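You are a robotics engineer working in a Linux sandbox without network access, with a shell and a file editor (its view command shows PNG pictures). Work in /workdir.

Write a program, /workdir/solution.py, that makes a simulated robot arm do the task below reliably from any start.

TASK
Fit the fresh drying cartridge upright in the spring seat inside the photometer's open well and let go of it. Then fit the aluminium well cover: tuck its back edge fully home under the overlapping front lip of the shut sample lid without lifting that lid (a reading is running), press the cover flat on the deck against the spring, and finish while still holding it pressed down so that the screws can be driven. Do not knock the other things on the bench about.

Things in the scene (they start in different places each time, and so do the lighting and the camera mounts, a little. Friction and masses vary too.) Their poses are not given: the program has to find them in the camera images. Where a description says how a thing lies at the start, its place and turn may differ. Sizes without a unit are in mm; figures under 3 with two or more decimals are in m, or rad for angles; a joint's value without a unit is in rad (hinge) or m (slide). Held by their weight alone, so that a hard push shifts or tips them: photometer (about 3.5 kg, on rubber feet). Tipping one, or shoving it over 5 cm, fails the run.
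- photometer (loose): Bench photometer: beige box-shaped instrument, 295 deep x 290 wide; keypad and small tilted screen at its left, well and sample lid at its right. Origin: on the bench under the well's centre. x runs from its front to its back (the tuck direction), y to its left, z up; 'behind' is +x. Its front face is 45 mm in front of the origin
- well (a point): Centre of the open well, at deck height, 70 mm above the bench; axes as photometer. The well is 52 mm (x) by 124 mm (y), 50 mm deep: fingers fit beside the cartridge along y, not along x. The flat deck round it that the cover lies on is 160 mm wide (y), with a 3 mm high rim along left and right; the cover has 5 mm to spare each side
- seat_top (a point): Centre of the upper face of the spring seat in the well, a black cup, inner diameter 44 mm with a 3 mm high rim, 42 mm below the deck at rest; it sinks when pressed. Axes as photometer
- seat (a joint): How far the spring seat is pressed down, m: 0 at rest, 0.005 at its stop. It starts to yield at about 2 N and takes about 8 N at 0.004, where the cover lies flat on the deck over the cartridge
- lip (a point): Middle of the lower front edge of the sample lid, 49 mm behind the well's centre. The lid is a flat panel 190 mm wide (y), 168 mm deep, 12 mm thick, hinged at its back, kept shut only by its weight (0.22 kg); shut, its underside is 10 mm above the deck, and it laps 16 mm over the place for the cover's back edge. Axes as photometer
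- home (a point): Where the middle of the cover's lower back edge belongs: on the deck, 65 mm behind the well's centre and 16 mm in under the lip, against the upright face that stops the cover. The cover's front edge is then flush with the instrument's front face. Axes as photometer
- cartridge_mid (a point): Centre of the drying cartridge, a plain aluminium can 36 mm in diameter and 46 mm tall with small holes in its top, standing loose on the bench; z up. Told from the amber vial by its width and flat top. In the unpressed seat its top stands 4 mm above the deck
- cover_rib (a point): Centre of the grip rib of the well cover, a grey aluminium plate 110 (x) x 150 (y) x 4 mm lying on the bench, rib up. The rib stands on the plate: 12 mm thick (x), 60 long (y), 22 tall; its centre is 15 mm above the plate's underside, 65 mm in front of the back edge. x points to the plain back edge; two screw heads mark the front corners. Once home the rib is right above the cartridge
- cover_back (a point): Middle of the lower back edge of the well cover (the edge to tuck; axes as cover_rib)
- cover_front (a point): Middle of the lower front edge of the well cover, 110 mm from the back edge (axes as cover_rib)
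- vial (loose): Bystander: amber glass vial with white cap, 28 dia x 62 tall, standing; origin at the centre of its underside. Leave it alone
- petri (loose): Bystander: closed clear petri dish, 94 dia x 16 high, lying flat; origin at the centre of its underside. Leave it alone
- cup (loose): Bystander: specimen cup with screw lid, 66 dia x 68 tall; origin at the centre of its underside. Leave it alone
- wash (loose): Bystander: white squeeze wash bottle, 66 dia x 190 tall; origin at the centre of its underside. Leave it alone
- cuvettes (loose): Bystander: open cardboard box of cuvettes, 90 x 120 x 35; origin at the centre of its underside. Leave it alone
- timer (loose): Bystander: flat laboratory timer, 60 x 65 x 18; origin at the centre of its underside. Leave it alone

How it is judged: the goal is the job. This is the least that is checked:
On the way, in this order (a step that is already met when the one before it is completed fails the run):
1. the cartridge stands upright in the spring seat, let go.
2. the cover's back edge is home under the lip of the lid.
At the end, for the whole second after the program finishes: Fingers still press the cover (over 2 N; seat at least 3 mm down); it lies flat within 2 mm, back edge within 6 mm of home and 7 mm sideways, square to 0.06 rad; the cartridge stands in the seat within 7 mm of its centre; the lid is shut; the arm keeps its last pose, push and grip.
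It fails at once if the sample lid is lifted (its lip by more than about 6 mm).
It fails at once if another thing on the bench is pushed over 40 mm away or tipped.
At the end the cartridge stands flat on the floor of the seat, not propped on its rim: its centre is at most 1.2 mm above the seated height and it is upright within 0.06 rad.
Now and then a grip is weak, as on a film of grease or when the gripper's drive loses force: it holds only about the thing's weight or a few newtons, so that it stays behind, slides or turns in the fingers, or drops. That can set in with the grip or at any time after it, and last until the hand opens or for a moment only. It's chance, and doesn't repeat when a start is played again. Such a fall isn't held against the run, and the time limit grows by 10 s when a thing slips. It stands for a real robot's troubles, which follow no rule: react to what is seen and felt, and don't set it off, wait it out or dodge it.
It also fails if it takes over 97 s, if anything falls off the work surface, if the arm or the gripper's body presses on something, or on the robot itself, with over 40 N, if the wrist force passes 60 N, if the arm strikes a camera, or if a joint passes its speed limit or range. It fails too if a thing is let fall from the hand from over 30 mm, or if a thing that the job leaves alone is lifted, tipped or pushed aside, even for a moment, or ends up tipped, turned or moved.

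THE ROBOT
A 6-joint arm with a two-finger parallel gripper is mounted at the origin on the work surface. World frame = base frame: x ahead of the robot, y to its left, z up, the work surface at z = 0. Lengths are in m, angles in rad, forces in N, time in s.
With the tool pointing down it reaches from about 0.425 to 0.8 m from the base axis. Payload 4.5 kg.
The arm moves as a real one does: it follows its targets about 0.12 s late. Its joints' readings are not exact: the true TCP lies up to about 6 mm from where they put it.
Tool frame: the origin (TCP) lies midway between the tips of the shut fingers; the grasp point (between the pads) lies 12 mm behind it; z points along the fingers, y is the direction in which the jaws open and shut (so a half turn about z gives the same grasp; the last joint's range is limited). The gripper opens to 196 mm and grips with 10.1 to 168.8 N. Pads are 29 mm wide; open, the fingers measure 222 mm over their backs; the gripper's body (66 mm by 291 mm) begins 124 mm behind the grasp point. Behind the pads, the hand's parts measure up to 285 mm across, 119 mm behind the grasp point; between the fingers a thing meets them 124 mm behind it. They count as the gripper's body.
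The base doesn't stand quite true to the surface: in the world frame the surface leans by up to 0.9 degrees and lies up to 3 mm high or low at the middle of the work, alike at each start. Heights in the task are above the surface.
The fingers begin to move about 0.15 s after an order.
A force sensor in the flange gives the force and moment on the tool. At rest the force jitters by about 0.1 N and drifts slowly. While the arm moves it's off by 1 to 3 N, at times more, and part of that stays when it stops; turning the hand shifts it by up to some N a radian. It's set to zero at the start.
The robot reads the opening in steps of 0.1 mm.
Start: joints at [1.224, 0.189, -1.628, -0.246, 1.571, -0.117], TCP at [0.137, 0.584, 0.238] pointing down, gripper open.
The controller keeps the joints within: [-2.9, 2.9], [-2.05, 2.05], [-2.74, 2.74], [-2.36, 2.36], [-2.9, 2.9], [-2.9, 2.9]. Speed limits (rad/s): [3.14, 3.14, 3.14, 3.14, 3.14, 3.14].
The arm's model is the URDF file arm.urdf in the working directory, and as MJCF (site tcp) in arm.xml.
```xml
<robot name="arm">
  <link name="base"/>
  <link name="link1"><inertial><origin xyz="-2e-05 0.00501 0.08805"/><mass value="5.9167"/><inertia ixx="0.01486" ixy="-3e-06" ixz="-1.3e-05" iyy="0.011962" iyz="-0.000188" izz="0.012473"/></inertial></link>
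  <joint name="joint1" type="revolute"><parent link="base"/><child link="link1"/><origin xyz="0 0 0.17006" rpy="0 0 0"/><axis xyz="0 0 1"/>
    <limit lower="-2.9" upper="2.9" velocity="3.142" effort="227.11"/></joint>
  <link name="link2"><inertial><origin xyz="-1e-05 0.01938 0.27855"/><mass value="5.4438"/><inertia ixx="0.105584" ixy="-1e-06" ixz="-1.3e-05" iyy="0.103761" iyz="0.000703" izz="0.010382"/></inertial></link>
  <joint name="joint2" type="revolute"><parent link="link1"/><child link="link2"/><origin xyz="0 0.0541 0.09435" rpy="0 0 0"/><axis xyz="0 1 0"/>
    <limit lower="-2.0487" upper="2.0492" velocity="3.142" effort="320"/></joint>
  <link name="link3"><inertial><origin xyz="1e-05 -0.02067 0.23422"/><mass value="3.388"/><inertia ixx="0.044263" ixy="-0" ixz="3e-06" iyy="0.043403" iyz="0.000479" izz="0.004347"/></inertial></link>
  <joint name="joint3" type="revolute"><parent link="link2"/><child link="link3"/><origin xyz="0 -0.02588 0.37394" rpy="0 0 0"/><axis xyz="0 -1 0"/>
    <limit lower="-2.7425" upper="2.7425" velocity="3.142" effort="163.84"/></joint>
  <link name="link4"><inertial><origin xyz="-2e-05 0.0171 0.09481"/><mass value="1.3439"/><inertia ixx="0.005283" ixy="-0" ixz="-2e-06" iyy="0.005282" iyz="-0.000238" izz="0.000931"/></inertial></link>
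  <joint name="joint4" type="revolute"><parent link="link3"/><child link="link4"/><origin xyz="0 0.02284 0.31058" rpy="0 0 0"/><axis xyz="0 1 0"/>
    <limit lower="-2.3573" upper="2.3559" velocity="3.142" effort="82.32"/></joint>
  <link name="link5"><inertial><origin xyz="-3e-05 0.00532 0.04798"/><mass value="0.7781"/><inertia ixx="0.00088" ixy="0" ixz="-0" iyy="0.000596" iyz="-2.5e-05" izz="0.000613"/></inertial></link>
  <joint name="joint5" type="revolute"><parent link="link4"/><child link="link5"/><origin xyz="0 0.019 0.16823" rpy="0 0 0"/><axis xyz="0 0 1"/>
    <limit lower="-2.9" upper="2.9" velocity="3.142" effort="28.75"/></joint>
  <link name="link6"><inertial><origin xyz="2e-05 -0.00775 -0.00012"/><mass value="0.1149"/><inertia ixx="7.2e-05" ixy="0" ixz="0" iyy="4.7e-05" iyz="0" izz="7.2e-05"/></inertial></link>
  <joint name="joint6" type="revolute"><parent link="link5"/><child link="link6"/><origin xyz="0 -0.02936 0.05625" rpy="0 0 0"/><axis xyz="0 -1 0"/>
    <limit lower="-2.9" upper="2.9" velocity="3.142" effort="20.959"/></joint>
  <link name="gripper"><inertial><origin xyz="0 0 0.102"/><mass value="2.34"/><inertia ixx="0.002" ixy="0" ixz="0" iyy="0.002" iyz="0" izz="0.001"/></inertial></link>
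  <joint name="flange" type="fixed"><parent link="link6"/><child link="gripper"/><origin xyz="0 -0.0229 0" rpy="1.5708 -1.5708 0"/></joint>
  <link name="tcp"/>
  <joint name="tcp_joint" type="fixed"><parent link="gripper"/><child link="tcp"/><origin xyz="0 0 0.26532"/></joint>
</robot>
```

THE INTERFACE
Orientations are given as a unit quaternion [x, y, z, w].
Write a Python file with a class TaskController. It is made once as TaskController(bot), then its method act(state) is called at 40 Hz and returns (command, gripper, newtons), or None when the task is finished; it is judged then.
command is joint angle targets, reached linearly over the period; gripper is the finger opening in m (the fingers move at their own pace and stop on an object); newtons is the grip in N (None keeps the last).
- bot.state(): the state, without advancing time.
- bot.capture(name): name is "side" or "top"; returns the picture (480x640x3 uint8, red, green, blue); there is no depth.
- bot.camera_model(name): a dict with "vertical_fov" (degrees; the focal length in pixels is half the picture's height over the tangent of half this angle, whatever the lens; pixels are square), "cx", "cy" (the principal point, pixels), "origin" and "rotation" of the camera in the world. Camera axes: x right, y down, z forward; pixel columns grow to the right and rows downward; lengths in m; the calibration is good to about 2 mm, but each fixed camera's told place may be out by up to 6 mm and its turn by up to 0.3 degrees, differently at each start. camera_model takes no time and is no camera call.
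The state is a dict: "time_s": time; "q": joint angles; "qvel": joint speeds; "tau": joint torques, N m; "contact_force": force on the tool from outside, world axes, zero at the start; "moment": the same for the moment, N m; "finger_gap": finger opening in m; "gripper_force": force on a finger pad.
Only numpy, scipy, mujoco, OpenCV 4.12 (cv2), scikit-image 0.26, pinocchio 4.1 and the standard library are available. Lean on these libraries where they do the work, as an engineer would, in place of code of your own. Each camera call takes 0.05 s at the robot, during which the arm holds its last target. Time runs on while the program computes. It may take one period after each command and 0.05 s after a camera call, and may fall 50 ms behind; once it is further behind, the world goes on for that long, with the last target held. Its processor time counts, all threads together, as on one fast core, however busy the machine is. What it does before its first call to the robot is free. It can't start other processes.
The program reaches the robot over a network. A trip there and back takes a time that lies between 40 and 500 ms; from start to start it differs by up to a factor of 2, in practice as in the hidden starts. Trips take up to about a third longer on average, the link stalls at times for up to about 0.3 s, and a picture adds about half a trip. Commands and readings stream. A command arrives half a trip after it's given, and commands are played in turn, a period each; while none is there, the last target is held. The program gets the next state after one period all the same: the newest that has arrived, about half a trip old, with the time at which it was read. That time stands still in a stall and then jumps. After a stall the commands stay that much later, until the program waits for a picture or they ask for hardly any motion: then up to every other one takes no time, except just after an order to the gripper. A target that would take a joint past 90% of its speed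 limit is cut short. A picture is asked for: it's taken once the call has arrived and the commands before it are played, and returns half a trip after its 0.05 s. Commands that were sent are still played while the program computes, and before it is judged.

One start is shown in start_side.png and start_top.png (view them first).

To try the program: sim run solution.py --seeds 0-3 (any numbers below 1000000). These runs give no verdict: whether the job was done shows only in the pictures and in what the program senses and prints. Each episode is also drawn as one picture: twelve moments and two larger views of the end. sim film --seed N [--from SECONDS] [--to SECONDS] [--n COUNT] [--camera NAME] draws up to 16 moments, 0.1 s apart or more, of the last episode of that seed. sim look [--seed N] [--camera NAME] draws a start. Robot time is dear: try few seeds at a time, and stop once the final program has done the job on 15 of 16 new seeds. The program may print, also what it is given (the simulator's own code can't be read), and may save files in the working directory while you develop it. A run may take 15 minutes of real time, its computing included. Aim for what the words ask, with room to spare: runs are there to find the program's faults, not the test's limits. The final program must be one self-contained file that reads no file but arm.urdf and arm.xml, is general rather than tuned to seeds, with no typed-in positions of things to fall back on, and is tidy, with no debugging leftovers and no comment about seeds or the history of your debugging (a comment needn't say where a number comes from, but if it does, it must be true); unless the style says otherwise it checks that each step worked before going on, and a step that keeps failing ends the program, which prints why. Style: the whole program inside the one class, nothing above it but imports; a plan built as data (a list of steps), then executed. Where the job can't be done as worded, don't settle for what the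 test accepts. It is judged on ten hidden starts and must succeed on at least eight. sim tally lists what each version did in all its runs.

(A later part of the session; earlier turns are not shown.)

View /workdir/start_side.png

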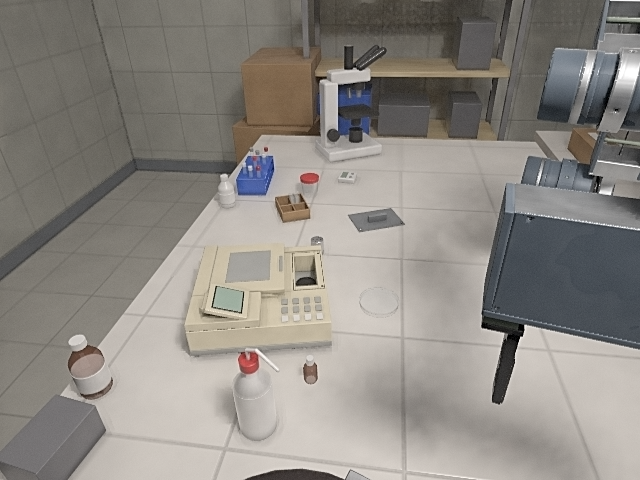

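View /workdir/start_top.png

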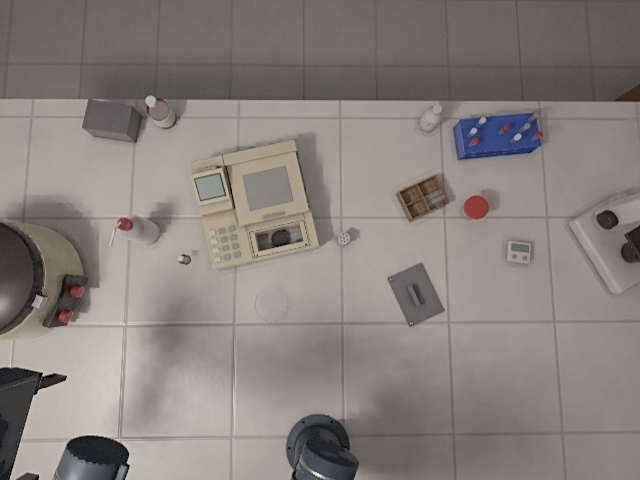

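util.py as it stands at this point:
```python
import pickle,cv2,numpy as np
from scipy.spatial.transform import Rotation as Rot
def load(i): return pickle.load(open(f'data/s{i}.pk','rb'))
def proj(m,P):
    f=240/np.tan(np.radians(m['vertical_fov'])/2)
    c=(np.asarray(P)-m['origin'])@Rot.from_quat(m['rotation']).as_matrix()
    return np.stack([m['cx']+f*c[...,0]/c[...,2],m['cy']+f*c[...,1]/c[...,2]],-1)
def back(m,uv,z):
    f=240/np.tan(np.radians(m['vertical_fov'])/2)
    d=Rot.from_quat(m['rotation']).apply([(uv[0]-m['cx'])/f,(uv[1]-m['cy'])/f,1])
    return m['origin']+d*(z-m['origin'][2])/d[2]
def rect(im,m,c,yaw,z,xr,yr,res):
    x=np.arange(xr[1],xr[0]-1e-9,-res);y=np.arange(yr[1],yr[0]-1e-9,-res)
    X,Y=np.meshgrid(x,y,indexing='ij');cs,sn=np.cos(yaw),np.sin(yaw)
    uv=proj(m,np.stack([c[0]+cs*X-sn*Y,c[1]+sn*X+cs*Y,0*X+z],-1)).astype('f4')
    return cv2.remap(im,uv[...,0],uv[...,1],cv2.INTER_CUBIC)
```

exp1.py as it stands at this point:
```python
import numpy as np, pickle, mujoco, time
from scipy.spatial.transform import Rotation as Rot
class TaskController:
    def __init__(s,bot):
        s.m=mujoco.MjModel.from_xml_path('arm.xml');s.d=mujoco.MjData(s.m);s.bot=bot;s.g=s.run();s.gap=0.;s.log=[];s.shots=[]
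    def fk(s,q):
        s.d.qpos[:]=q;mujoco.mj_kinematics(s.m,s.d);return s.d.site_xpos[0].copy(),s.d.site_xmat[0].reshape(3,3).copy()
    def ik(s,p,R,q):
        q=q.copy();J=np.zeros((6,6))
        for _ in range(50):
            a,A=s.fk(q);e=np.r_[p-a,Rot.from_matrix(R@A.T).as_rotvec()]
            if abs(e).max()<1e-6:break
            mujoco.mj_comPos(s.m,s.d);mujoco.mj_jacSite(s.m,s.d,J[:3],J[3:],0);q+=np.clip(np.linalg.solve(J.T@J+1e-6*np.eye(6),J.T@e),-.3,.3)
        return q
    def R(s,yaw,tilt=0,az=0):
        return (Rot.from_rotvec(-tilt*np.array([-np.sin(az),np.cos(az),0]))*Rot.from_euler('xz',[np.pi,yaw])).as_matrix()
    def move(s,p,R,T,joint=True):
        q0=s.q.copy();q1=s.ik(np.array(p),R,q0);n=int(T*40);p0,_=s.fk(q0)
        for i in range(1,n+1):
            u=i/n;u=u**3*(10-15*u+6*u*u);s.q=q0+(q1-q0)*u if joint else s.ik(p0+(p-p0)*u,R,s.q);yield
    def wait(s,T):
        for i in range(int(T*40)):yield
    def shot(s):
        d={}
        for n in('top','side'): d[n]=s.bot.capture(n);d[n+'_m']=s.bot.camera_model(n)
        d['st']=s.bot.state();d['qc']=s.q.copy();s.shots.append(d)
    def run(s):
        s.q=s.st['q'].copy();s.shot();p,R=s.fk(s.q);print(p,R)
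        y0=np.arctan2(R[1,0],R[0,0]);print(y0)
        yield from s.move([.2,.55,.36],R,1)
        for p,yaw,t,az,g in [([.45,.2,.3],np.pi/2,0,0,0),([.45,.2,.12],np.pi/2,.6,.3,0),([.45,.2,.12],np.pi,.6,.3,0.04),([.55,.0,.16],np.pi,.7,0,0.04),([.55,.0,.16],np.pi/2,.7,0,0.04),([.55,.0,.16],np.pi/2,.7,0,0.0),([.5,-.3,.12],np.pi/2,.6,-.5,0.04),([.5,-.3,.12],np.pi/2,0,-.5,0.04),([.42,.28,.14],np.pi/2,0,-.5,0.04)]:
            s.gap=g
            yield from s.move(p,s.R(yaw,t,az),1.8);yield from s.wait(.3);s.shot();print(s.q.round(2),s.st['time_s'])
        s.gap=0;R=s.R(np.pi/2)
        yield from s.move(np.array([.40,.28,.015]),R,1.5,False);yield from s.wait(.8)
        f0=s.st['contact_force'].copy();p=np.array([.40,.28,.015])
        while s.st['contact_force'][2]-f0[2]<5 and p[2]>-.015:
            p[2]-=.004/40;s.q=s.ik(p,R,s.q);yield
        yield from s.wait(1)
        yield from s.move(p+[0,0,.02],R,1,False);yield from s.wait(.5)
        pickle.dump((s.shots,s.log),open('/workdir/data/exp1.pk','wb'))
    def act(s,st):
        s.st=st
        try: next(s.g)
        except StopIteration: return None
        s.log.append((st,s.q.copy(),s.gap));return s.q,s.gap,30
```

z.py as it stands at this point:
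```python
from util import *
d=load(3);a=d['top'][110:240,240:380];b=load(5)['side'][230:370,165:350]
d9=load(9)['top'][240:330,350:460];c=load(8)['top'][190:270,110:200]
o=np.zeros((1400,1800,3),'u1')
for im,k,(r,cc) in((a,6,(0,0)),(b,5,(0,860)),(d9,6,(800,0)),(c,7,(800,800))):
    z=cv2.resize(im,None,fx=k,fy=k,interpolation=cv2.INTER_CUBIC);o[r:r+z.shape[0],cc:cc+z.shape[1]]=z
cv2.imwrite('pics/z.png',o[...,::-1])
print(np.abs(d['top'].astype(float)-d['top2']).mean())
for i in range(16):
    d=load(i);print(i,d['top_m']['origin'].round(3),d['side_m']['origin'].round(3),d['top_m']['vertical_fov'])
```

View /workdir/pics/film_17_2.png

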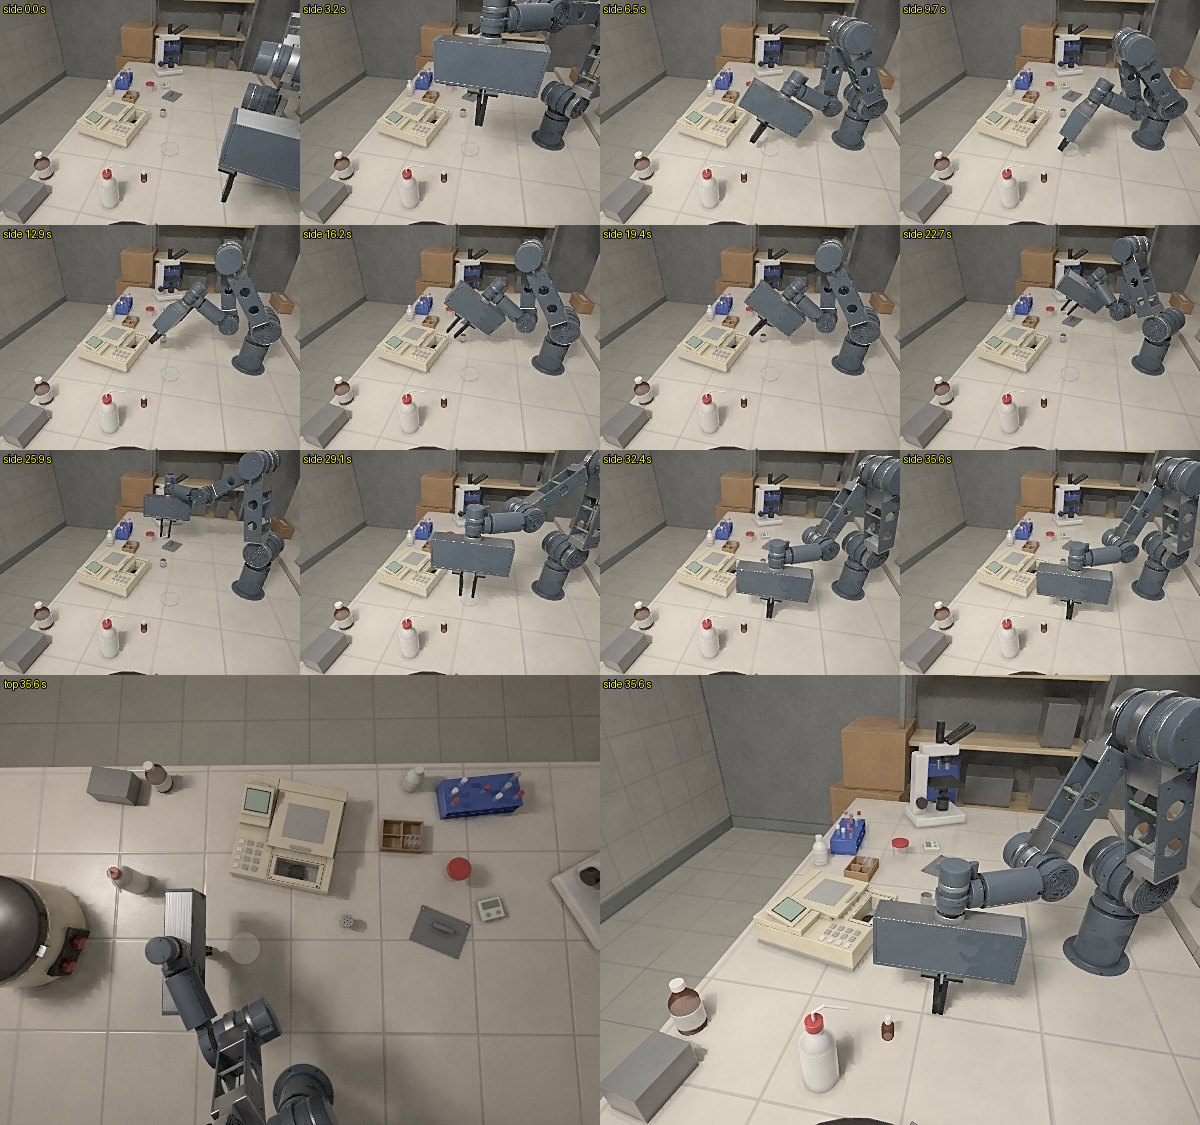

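```bash
cd /workdir; python - <<'E'
s=open('exp1.py').read()
a=s.index("        for p,yaw,t,az,g in");b=s.index("            s.gap=g")
s=s[:a]+"""        h=np.pi/2
        for p,yaw,t,az,g in [([.42,.28,.14],h,0,0,0.04),([.42,.28,.12],h,.4,-h,0.0),([.55,.0,.12],h,.55,-h,0.04),([.55,.0,.12],h,.55,h,0.04),([.55,.0,.12],h,.55,h,0.0),([.5,-.35,.10],h,0,0,0.04),([.5,-.35,.10],h,.4,h,0.04),([.5,-.35,.14],0,.5,h,0.04),([.42,.28,.14],0,0,0,0.04),([.42,.28,.14],0.7,0,0,0.04)]:
"""+s[b:]
s=s.replace("s.R(np.pi/2)\n","s.R(np.pi/2)\n        pickle.dump((s.shots,s.log),open('/workdir/data/exp1.pk','wb'))\n").replace(".015])",".008])").replace(".004/40",".001/40").replace("<5 and","<3 and")
s=s.replace("        yield from s.wait(1)\n","""        yield from s.wait(1)
        for i in range(40):
            p[2]+=.001/40;s.q=s.ik(p,R,s.q);yield
""")
open('exp1.py','w').write(s)
E
sim run exp1.py --seeds 2
cat > a1.py <<'E'
from util import *
from exp1 import TaskController as T
t=T(None);shots,log=pickle.load(open('data/exp1.pk','rb'))
rows=[]
for cam in('top','side'):
  r=[]
  for d in shots[1:]:
    p,R=t.fk(d['st']['q']);uv=proj(d[cam+'_m'],p);u,v=uv.round().astype(int)
    c=cv2.resize(d[cam][v-40:v+20,u-30:u+30] if cam=='side' else d[cam][v-30:v+30,u-30:u+30],None,fx=6,fy=6,interpolation=cv2.INTER_CUBIC)
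    cv2.circle(c,(183,243 if cam=='side' else 183),3,(255,0,0),-1);r.append(c)
    if cam=='top':print((p-t.fk(d['qc'])[0]).round(5),d['st']['finger_gap'],d['st']['contact_force'].round(2))
  rows+=[np.hstack(r[:5]),np.hstack(r[5:])]
cv2.imwrite('pics/z.png',np.vstack(rows)[...,::-1])
for st,q,g in log[-170:-50:3]: print(round(st['time_s'],3),(t.fk(q)[0]*1000).round(2),(t.fk(st['q'])[0]*1000).round(2),st['contact_force'].round(2))
E
python a1.py
```

View /workdir/pics/z.png

```text
seed 2: ran (43.8 s, 0.05 s of it while the program computed)
  peaks (forces smoothed over 0.04 s; joint_speed as a share of its limit): {'wrist_N': 21.34, 'joint_speed': 0.88}
  printed:
    [0.13659536 0.58410834 0.23834851] [[ 2.27778390e-01  9.73712984e-01 -1.72577758e-04]
     [ 9.73712883e-01 -2.27778446e-01 -4.47204249e-04]
     [-4.74758077e-04 -6.61777222e-05 -9.99999885e-01]]
    1.3410008143309906
    [ 0.45  0.06 -2.13 -0.62  1.57 -1.12] 3.9167
    [ 0.65  0.25 -1.85 -0.29  1.25 -0.89] 6.9333
    [ 0.17  0.31 -1.99 -0.62  1.03 -1.37] 10.0167
    [-0.42  0.27 -1.92 -0.38  2.07 -2.05] 13.1167
    [-0.42  0.27 -1.92 -0.38  2.07 -2.05] 16.1833
    [-0.73  0.38 -1.86 -0.67  1.57 -2.3 ] 19.3417
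    [-0.86  0.53 -1.46 -0.11  1.83 -2.47] 22.5667
    [-0.89  0.56 -1.26  0.15  1.88 -0.95] 25.6917
    [ 0.45  0.06 -2.13 -0.62  1.57  0.45] 28.7667
    [ 0.45  0.06 -2.13 -0.62  1.57 -0.25] 31.85
seed 2 drawn, picture: /workdir/pics/film_18_2.png
1 run
[1.e-05 1.e-05 3.e-05] 0.040066000000000004 [0.56 0.81 0.73]
[-0.e+00 -1.e-05 -0.e+00] 0.000402 [-0.33  0.27  0.66]
[-0.  0. -0.] 0.040066000000000004 [-0.04  0.99 -0.12]
[-0.e+00  0.e+00 -1.e-05] 0.040066000000000004 [-0.07 -0.44 -0.62]
[-0. -0. -0.] 0.000402 [-0.09 -0.1  -0.75]
[ 0.  0. -0.] 0.040066000000000004 [ 0.02  0.81 -0.19]
[-0.  0. -0.] 0.040066000000000004 [ 0.17 -0.81 -0.58]
[ 0.e+00  1.e-05 -1.e-05] 0.039932 [-1.76 -1.72 -1.31]
[ 1.e-05 -1.e-05  0.e+00] 0.040066000000000004 [-1.76 -1.43  0.  ]
[ 0. -0.  0.] 0.040066000000000004 [-0.72 -1.62 -0.33]
37.95 [400.   280.     5.25] [400.   279.99   5.76] [-0.06  0.3   0.5 ]
38.033 [400.   280.     5.18] [400.01 280.     5.73] [0.05 0.03 0.49]
38.1 [400.  280.    5.1] [400.01 280.     5.64] [0.2  0.15 0.15]
38.175 [400.   280.     5.03] [400.01 280.     5.5 ] [0.57 0.03 0.29]
38.225 [400.   280.     4.95] [400.   279.99   5.42] [0.23 0.19 0.74]
38.308 [400.   280.     4.88] [400.   279.99   5.32] [0.25 0.01 0.45]
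38.383 [400.  280.    4.8] [400.   279.99   5.25] [0.13 0.39 0.91]
38.458 [400.   280.     4.73] [400.   280.     5.18] [0.43 0.23 0.39]
38.533 [400.   280.     4.65] [400.  280.    5.1] [0.19 0.05 0.46]
38.617 [400.   280.     4.58] [400.02 280.     5.05] [-0.42 -0.46  2.28]
38.675 [400.   280.     4.53] [400.03 280.01   5.03] [-2.12 -1.15  4.41]
38.775 [400.   280.     4.53] [400.03 280.01   5.  ] [-3.89 -2.17  8.13]
38.825 [400.   280.     4.53] [400.04 280.02   5.  ] [-4.99 -2.82  9.63]
38.9 [400.   280.     4.53] [400.04 280.02   4.98] [-6.5  -3.43 12.02]
38.992 [400.   280.     4.53] [400.05 280.03   4.97] [-8.26 -5.67 15.71]
39.042 [400.   280.     4.53] [400.05 280.03   4.96] [-9.09 -6.   17.28]
39.125 [400.   280.     4.53] [400.05 280.03   4.96] [-9.59 -6.04 18.03]
39.217 [400.   280.     4.53] [400.05 280.03   4.96] [-9.84 -6.21 18.15]
39.292 [400.   280.     4.53] [400.05 280.03   4.96] [-9.48 -6.38 18.15]
39.35 [400.   280.     4.53] [400.05 280.03   4.96] [-9.36 -6.2  18.18]
39.425 [400.   280.     4.53] [400.05 280.03   4.96] [-9.54 -6.33 18.16]
39.517 [400.   280.     4.53] [400.05 280.03   4.96] [-9.75 -6.3  18.13]
39.6 [400.   280.     4.53] [400.05 280.03   4.96] [-9.75 -6.1  18.59]
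39.667 [400.   280.     4.53] [400.05 280.03   4.96] [-9.77 -6.53 17.85]
39.742 [400.  280.    4.6] [400.05 280.03   4.96] [-9.74 -6.17 17.83]
39.808 [400.   280.     4.67] [400.05 280.03   4.96] [-9.77 -6.11 18.14]
39.9 [400.   280.     4.75] [400.05 280.03   4.96] [-9.86 -5.99 18.16]
39.967 [400.   280.     4.82] [400.05 280.03   4.96] [-9.93 -6.45 17.87]
40.033 [400.  280.    4.9] [400.05 280.03   4.96] [-9.66 -6.52 17.74]
40.108 [400.   280.     4.97] [400.05 280.03   4.96] [-9.53 -6.21 18.01]
40.2 [400.   280.     5.05] [400.05 280.03   4.96] [-9.92 -6.48 18.05]
40.275 [400.   280.     5.12] [400.05 280.03   4.96] [-10.01  -6.31  18.03]
40.342 [400.  280.    5.2] [400.05 280.03   4.96] [-9.53 -6.09 17.97]
40.383 [400.   280.     5.27] [400.05 280.03   4.96] [-9.65 -6.14 18.13]
40.467 [400.   280.     5.35] [400.05 280.03   4.96] [-9.63 -6.33 17.91]
40.575 [400.   280.     5.42] [400.05 280.02   4.96] [-8.55 -5.87 18.92]
40.65 [400.  280.    5.5] [400.04 280.02   4.95] [-8.16 -5.78 19.12]
40.708 [400.   280.     5.55] [400.03 280.02   4.97] [-5.53 -4.06 15.95]
40.775 [400.   280.     5.85] [400.02 280.01   4.98] [-3.34 -2.79 12.57]
40.833 [400.   280.     6.68] [400.02 280.01   4.99] [-2.22 -2.26 10.85]
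```

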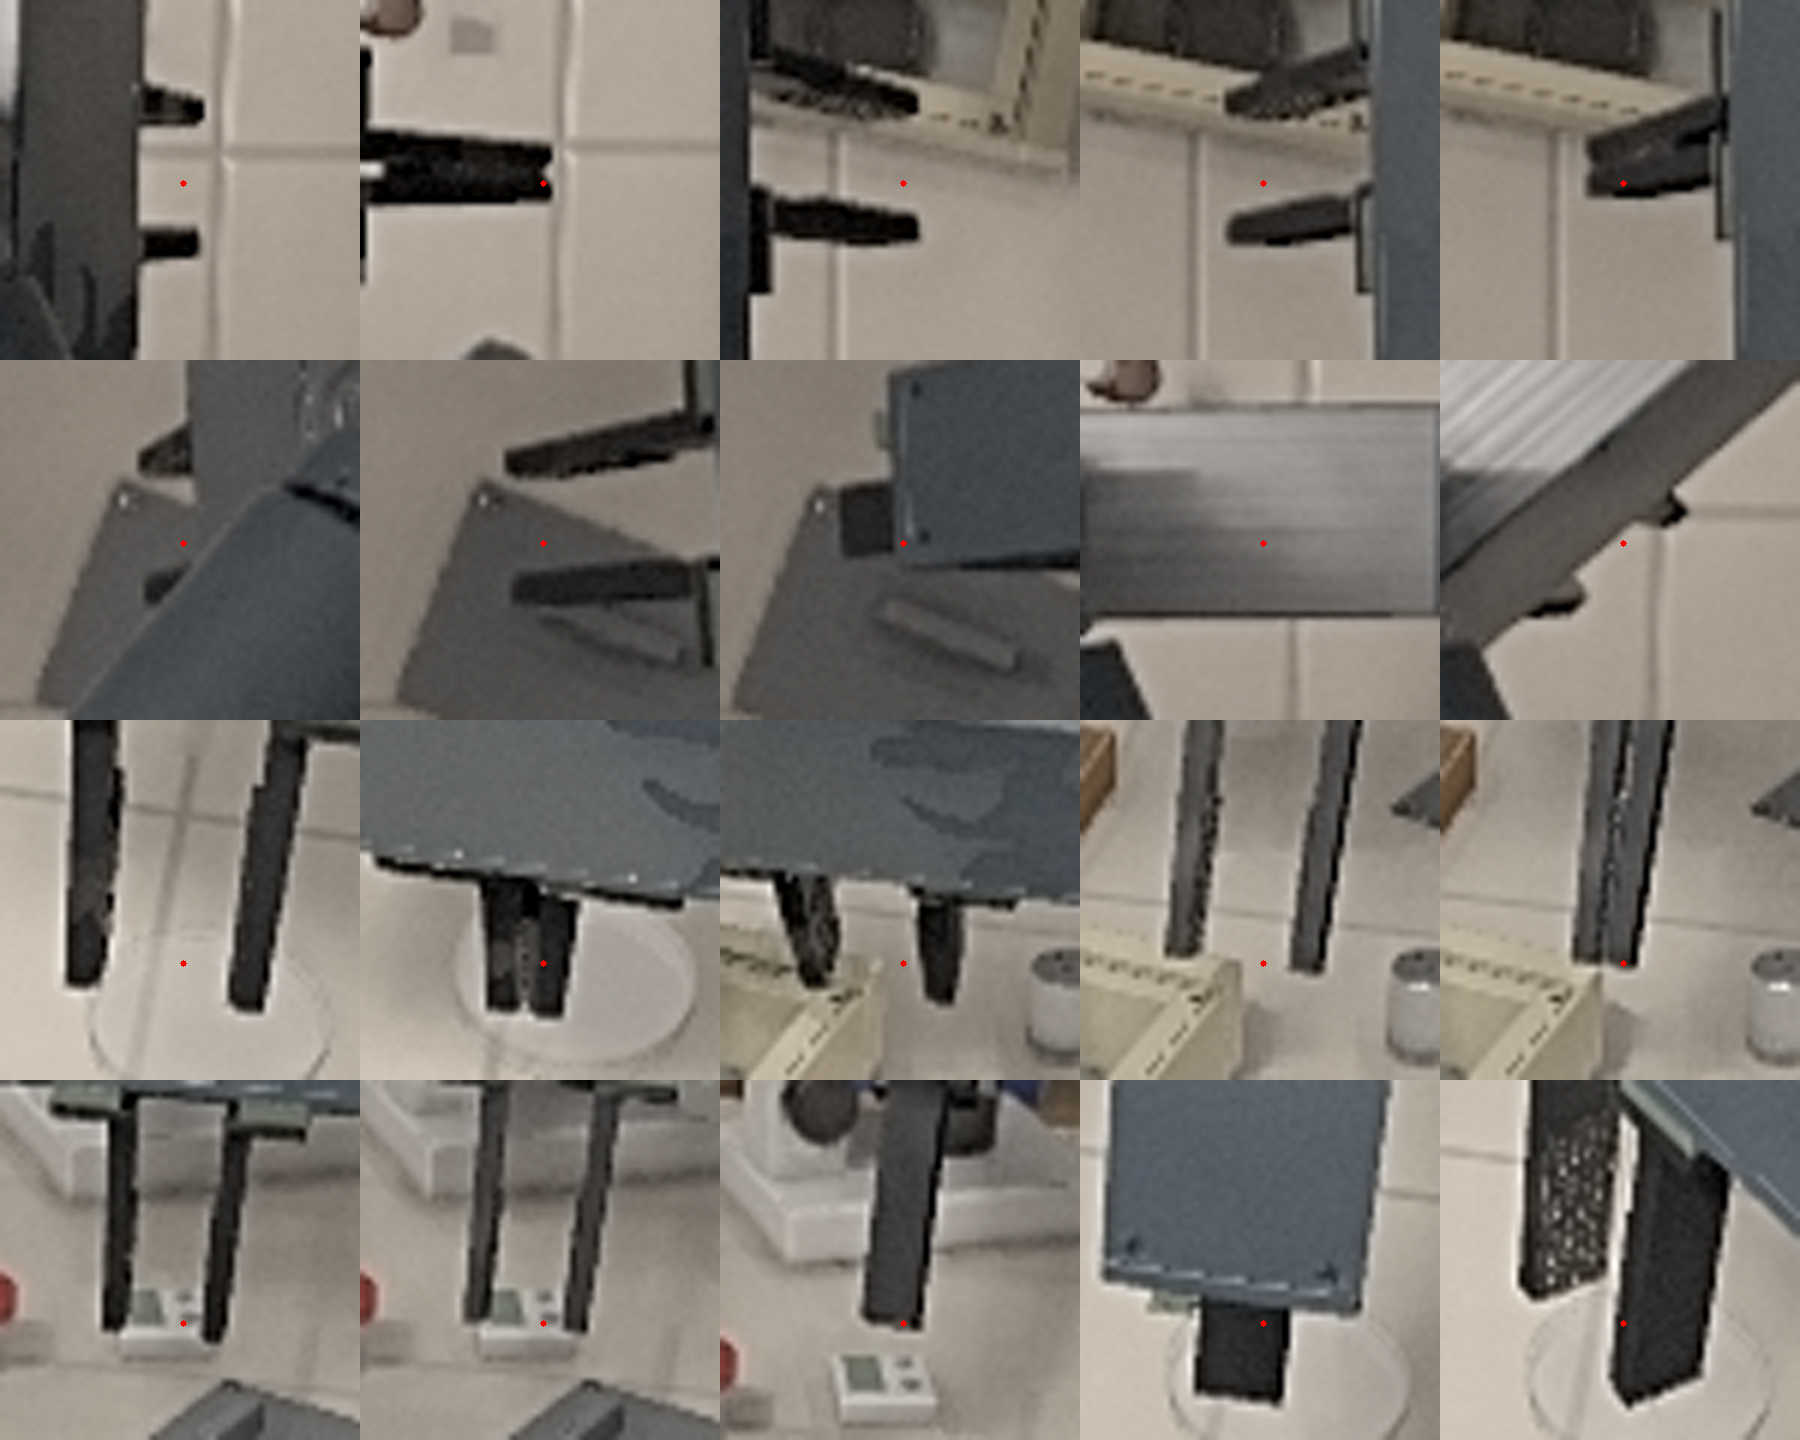

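```bash
cd /workdir; cat > z.py <<'E'
from util import *
C=[(160,181),(813-640,218),(375,541-340),(853-640,509-340),(377,880-680),(1000-640,874-680),(185,1281-1020),(972-640,1239-1020),(140,190),(855-640,194),(189,586-340),(831-640,554-340),(154,918-680),(964-640,897-680),(207,1262-1020),(947-640,1253-1020)]
V=[(408,189),(1079-640,227),(476,553-340),(1073-640,545-340),(443,886-680),(1090-640,875-680),(432,1231-1020),(1103-640,1239-1020),(437,205),(1045-640,224),(459,525-340),(1061-640,505-340),(436,871-680),(1059-640,909-680),(456,1202-1020),(1046-640,1191-1020)]
r=[];s=[];v=[];w=[]
for i in range(16):
    d=load(i);p=back(d['top_m'],(C[i][0],C[i][1]+60),.046);c=back(d['top_m'],(V[i][0],V[i][1]+60),.004);print(i,p.round(3),c.round(3))
    r.append(rect(d['top'],d['top_m'],p,0,.046,(-.04,.04),(-.04,.04),.0004)[:200,:200])
    s.append(rect(d['side'],d['side_m'],p,np.pi/2*-1,.046,(-.08,.04),(-.06,.06),.0006)[:200,:200])
    v.append(rect(d['top'],d['top_m'],c,0,.004,(-.1,.1),(-.1,.1),.001)[:200,:200])
o=np.vstack([np.hstack(a[k:k+8]) for a in(r,s,v) for k in(0,8)])
cv2.imwrite('pics/z.png',o[...,::-1])
pickle.dump((C,V),open('data/truth.pk','wb'))
E
python z.py
```

View /workdir/pics/z.png

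```text
0 [0.546 0.414 0.046] [ 0.54  -0.258  0.004]
1 [0.446 0.392 0.046] [ 0.431 -0.335  0.004]
2 [ 0.49  -0.124  0.046] [ 0.46  -0.4    0.004]
3 [0.559 0.287 0.046] [ 0.47  -0.328  0.004]
4 [ 0.511 -0.167  0.046] [ 0.492 -0.355  0.004]
5 [ 0.508 -0.123  0.046] [ 0.507 -0.381  0.004]
6 [0.348 0.334 0.046] [ 0.494 -0.324  0.004]
7 [ 0.452 -0.021  0.046] [ 0.465 -0.381  0.004]
8 [0.514 0.493 0.046] [ 0.493 -0.335  0.004]
9 [0.528 0.296 0.046] [ 0.456 -0.226  0.004]
10 [0.388 0.385 0.046] [ 0.534 -0.362  0.004]
11 [0.436 0.37  0.046] [ 0.574 -0.271  0.004]
12 [0.38  0.45  0.046] [ 0.518 -0.31   0.004]
13 [0.446 0.001 0.046] [ 0.409 -0.263  0.004]
14 [0.4   0.318 0.046] [ 0.57  -0.359  0.004]
15 [0.424 0.035 0.046] [ 0.591 -0.246  0.004]
```

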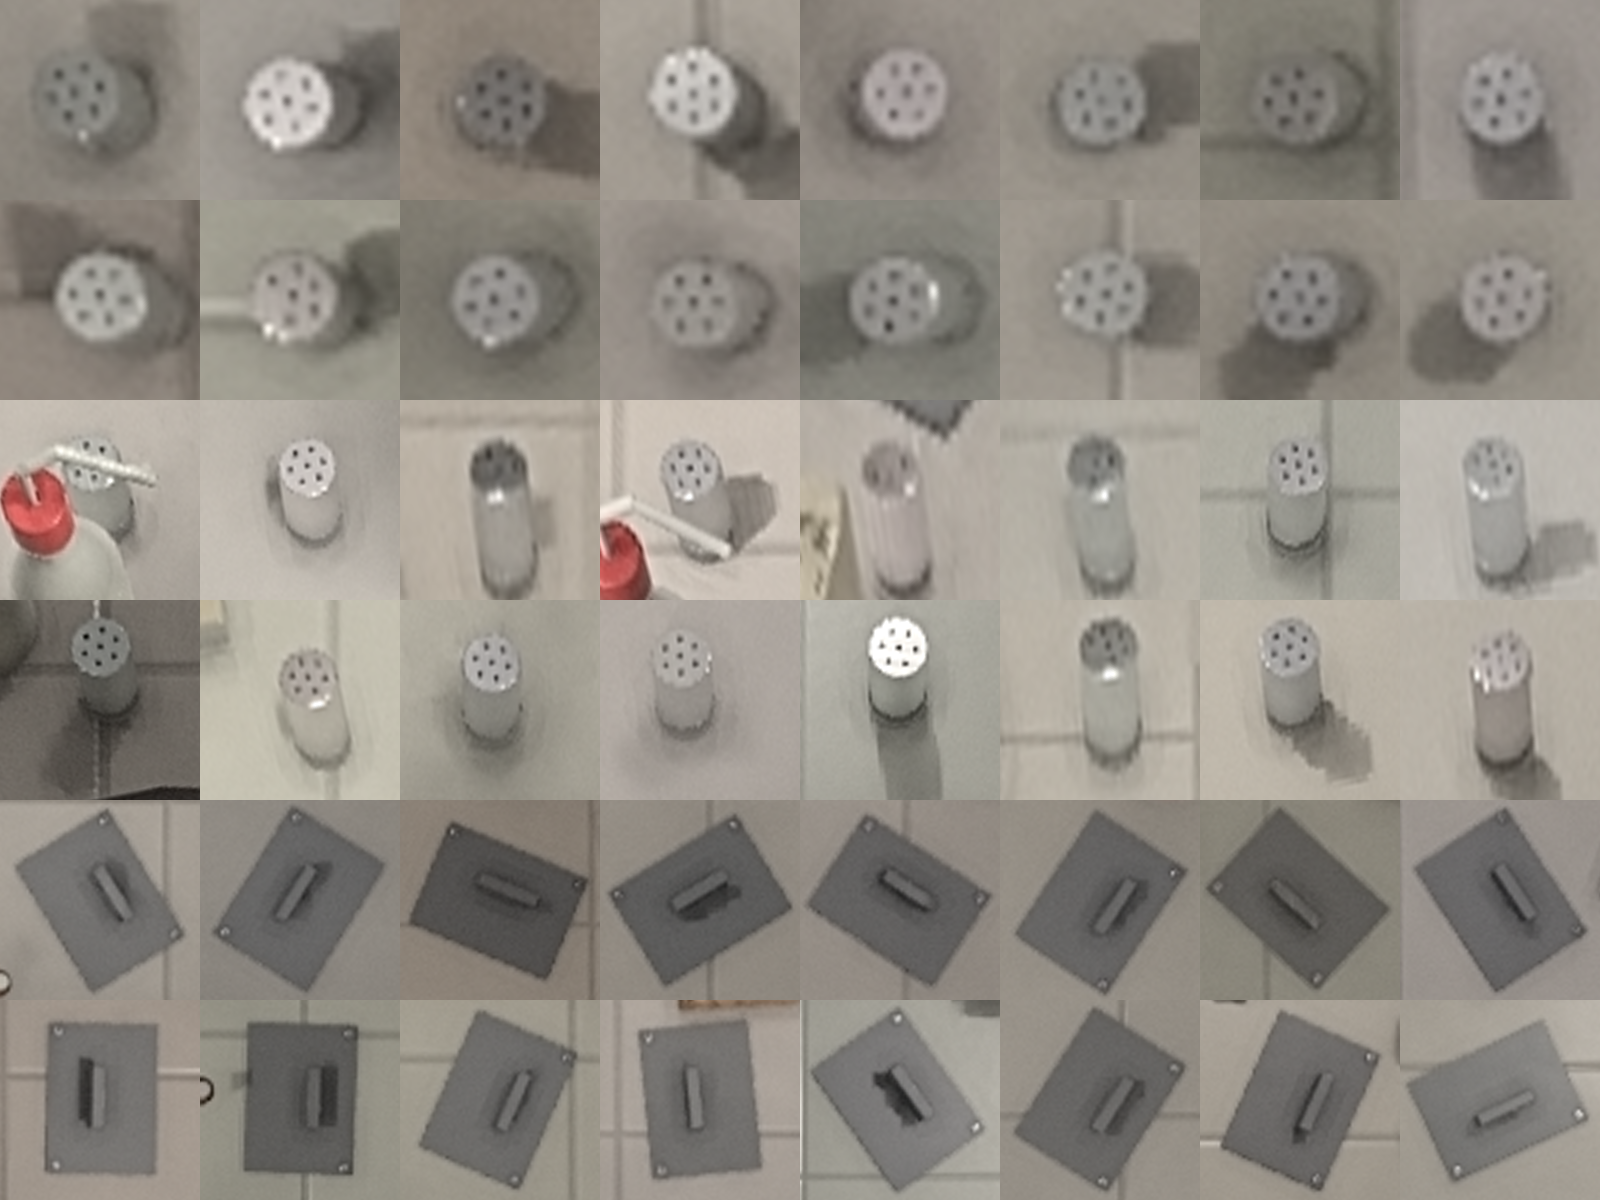

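```bash
cd /workdir; cat > geo.py <<'E'
from util import *
from scipy.optimize import minimize
from scipy.ndimage import map_coordinates,gaussian_filter
def yel(im):
    f=im.astype('f4');return (f[...,0]+f[...,1]-2*f[...,2])/(f.sum(-1)+30)
def box(x0,x1,y0,y1,z,n=14):
    P=[];N=[];u=np.linspace(.12,.88,n)
    for x,s in((x0,-1),(x1,1)): P+=[(x,y0+(y1-y0)*k,z) for k in u];N+=[(s,0,0)]*n
    for y,s in((y0,-1),(y1,1)): P+=[(x0+(x1-x0)*k,y,z) for k in u];N+=[(0,s,0)]*n
    return np.array(P),np.array(N)
acc={};poses=[]
for i in range(16):
    d=load(i);m=d['top_m']
    R=rect(d['top'],m,(0,0),0,.08,(.3,1.),(-.5,.5),.005);Y=yel(R);best=(-1,)
    for a in np.arange(-.6,.6,.04):
        g=np.arange(.3,-.3001,-.005)[4:-4];X,Yy=np.meshgrid(g,g,indexing='ij');X=X[8:-8,8:-8];Yy=Yy[8:-8,8:-8];x=np.cos(a)*X+np.sin(a)*Yy+.1;y=-np.sin(a)*X+np.cos(a)*Yy+.05
        T=((x>-.045)&(x<.25)&(y>-.095)&(y<.195)&~((abs(x)<.026)&(abs(y)<.062))&~((abs(x-.13)<.048)&(abs(y)<.058))).astype('f4')
        r=cv2.matchTemplate(Y,T,cv2.TM_CCOEFF_NORMED);k=np.unravel_index(r.argmax(),r.shape)
        if r.max()>best[0]:
            h=T.shape[0]//2;c=np.array([1-.005*(k[0]+h),.5-.005*(k[1]+h)]);best=(r.max(),*(c-Rot.from_euler('z',a).apply([.1,.05,0])[:2]),a)
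    out=[best[0]]
    for cam in('top','side'):
        m=d[cam+'_m'];P,N=box(-.026,.026,-.062,.062,.07)
        G=np.log(d[cam].astype(float).mean(2)+10);p=np.array(best[1:])
        if cam=='top':
          for sg in(2,1,.6):
            Gs=gaussian_filter(G,sg)
            def c(p):
                f=lambda Q:map_coordinates(Gs,proj(m,Rot.from_euler('z',p[2]).apply(Q)+[p[0],p[1],0]).T[::-1],order=3,prefilter=False)
                return -np.sqrt(np.clip(f(P+.002*N)-f(P-.002*N),0,9)+.05).mean()
            p=minimize(c,p,method='Nelder-Mead',options=dict(initial_simplex=p+np.vstack([np.zeros(3),np.diag([.003,.003,.03])]),xatol=1e-5)).x
          pt=p;poses.append(p)
        for z in(.07,.092):
            acc.setdefault((cam,z),[]).append(rect(d[cam],m,pt,pt[2],z,(-.07,.27),(-.12,.22),.0005))
    print(i,np.round(best,3),pt.round(4))
pickle.dump(poses,open('data/ph.pk','wb'))
o={k:np.mean(v,0).astype('u1') for k,v in acc.items()}
for im in o.values():
    for k in range(40,680,100): im[k,:12]=255;im[:12,k]=255
cv2.imwrite('pics/z.png',np.vstack([np.hstack([o[c,z] for z in(.07,.092)]) for c in('top','side')])[...,::-1])
E
python geo.py
```

View /workdir/pics/z.png

```text
0 [0.753 0.595 0.038 0.24 ] [0.5913 0.0464 0.2159]
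1 [ 0.736  0.591  0.11  -0.24 ] [ 0.5874  0.1207 -0.2521]
2 [ 0.602  0.637  0.011 -0.2  ] [ 0.6339  0.0198 -0.2088]
3 [ 0.688  0.617 -0.034  0.04 ] [ 0.616  -0.0304  0.0423]
4 [ 0.75   0.597 -0.034 -0.2  ] [ 0.5992 -0.0274 -0.2108]
5 [ 0.704  0.531  0.148 -0.08 ] [ 0.5263  0.1631 -0.1163]
6 [ 0.58   0.591 -0.082 -0.08 ] [ 0.5879 -0.0858 -0.0604]
7 [ 0.719  0.611  0.163 -0.08 ] [ 0.6117  0.1772 -0.1346]
8 [0.703 0.559 0.095 0.16 ] [0.5564 0.0946 0.1455]
9 [0.734 0.664 0.045 0.16 ] [0.6585 0.0548 0.1316]
10 [ 0.63   0.543 -0.038 -0.16 ] [ 0.5409 -0.0415 -0.1797]
11 [ 0.778  0.612  0.001 -0.2  ] [ 0.6111  0.0111 -0.2377]
12 [ 0.745  0.638  0.122 -0.16 ] [ 0.6354  0.1229 -0.1639]
13 [ 0.766  0.581  0.088 -0.08 ] [ 0.5799  0.0978 -0.1257]
14 [ 0.45   0.565 -0.047  0.24 ] [ 0.5596 -0.0451  0.1919]
15 [ 0.678  0.647  0.041 -0.2  ] [ 0.6466  0.0451 -0.2313]
```

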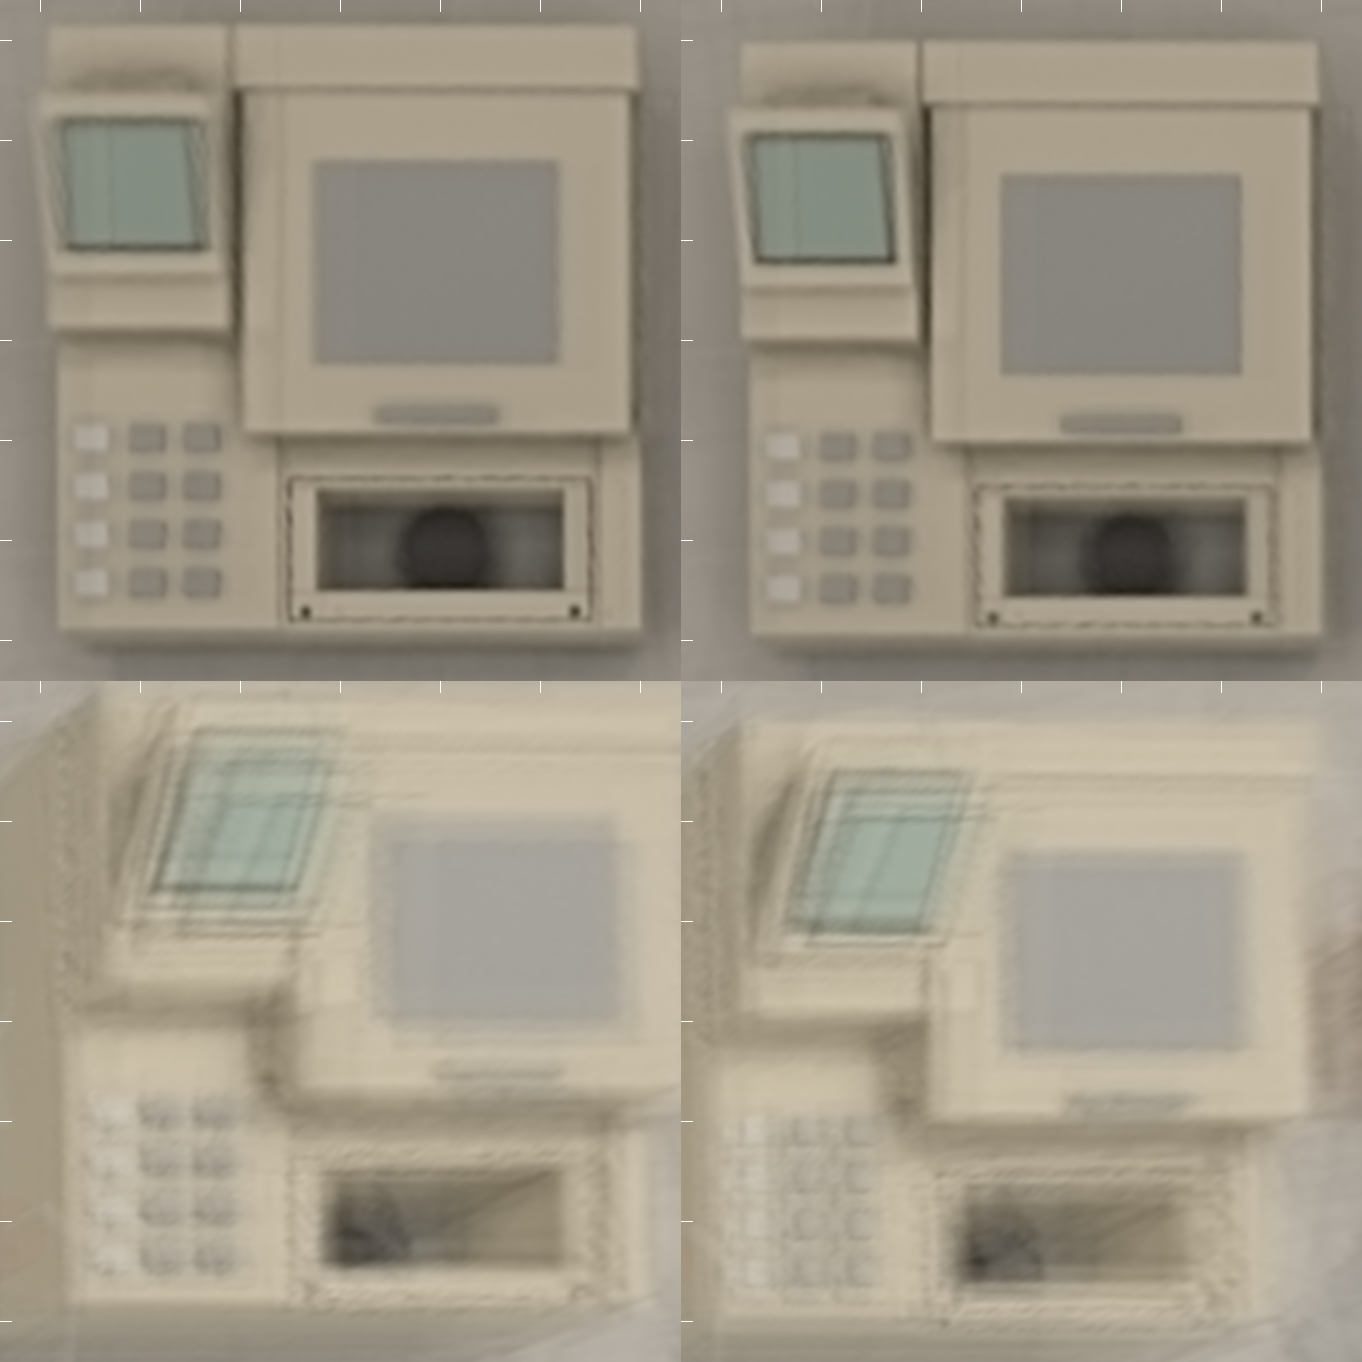

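```bash
cd /workdir; cat > z.py <<'E'
from util import *
o=[]
for i in(8,12):
  d=load(i);r=[]
  for cam,(u,v) in(('top',(0,170)),('side',(200,300))):
    r.append(cv2.resize(d[cam][v:v+180,u:u+200],None,fx=4,fy=4,interpolation=cv2.INTER_CUBIC))
  o.append(np.hstack(r))
cv2.imwrite('pics/z.png',np.vstack(o)[...,::-1])
E
python z.py
```

View /workdir/pics/z.png

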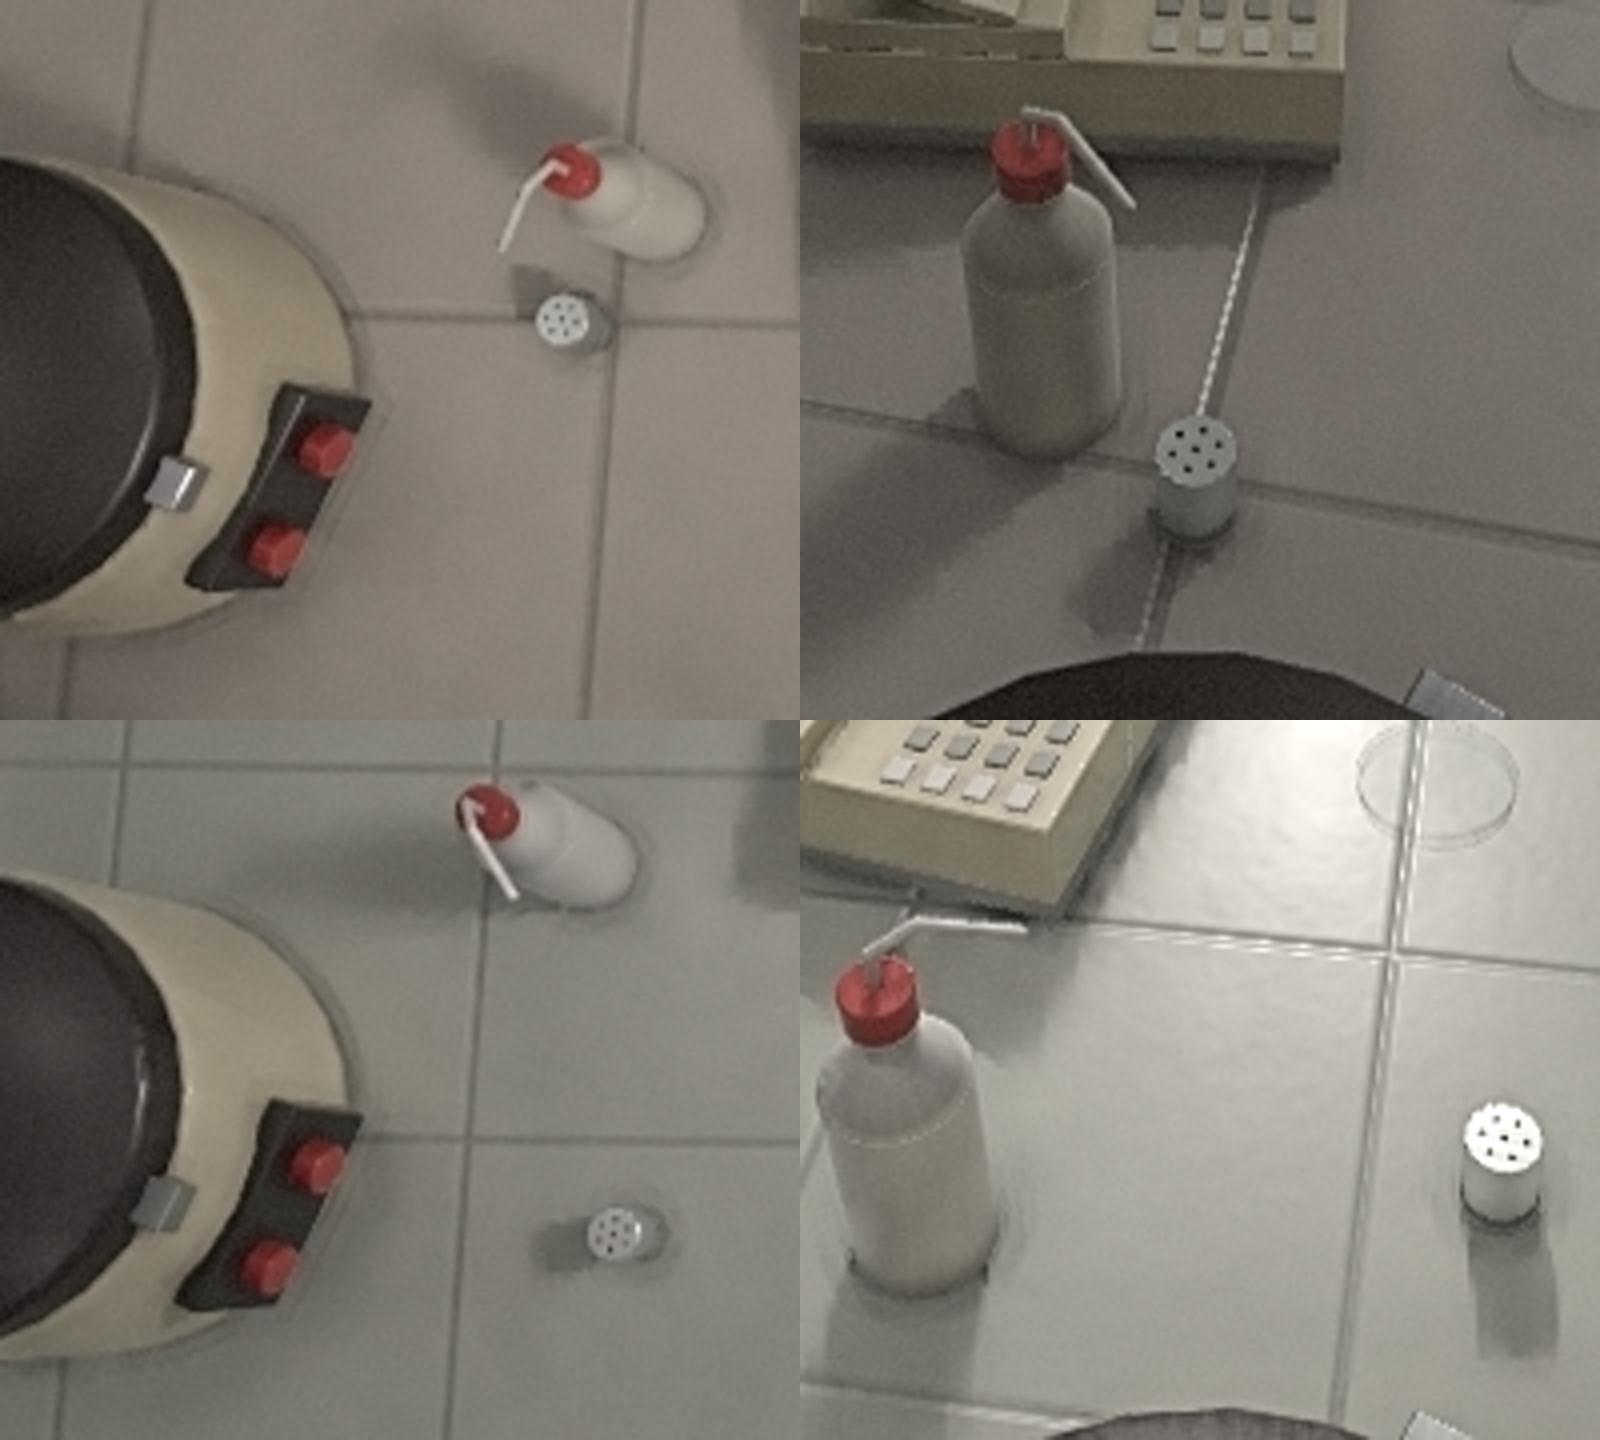

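```bash
cd /workdir; cat > z.py <<'E'
from util import *
from scipy.optimize import least_squares
for i,oy,L in((8,0,dict(cap=((567,172),(1030,152)),elbow=((525,187),(1057,118)),tip=((503,250),(1133,206)),latch=((170,483),(1455,705)))),(12,720,dict(cap=((483,808),(876,987)),elbow=((475,828),(912,924)),tip=((514,895),(1025,929))))):
  d=load(i)
  for k,(a,b) in L.items():
    a=np.array([a[0],a[1]-oy])/4+[0,170]-.4;b=np.array([b[0]-800,b[1]-oy])/4+[200,300]-.4
    s=least_squares(lambda p:np.r_[proj(d['top_m'],p)-a,proj(d['side_m'],p)-b],[.5,.4,.1]);print(i,k,s.x.round(3),s.fun.round(1))
d=load(8);print(back(d['top_m'],(89,260),0),back(d['top_m'],(48,255),.22),back(d['top_m'],(92,270),.0))
E
python z.py
```

```text
8 cap [0.594 0.443 0.173] [ 0.   0.4 -0.2 -0.1]
8 elbow [0.578 0.453 0.206] [ 0.   0.5 -0.3 -0.1]
8 tip [0.542 0.473 0.185] [ 0.   0.6 -0.4 -0.1]
8 latch [0.396 0.651 0.199] [-0.   0.9 -0.5 -0.1]
12 cap [0.639 0.496 0.175] [ 0.  0. -0. -0.]
12 elbow [0.622 0.486 0.203] [-0.1 -0.8  0.5  0.1]
12 tip [0.583 0.468 0.186] [-0. -0.  0.  0.]
[0.48672274 0.65522629 0.        ] [0.4802074  0.63332153 0.22      ] [0.45849238 0.64406474 0.        ]
```

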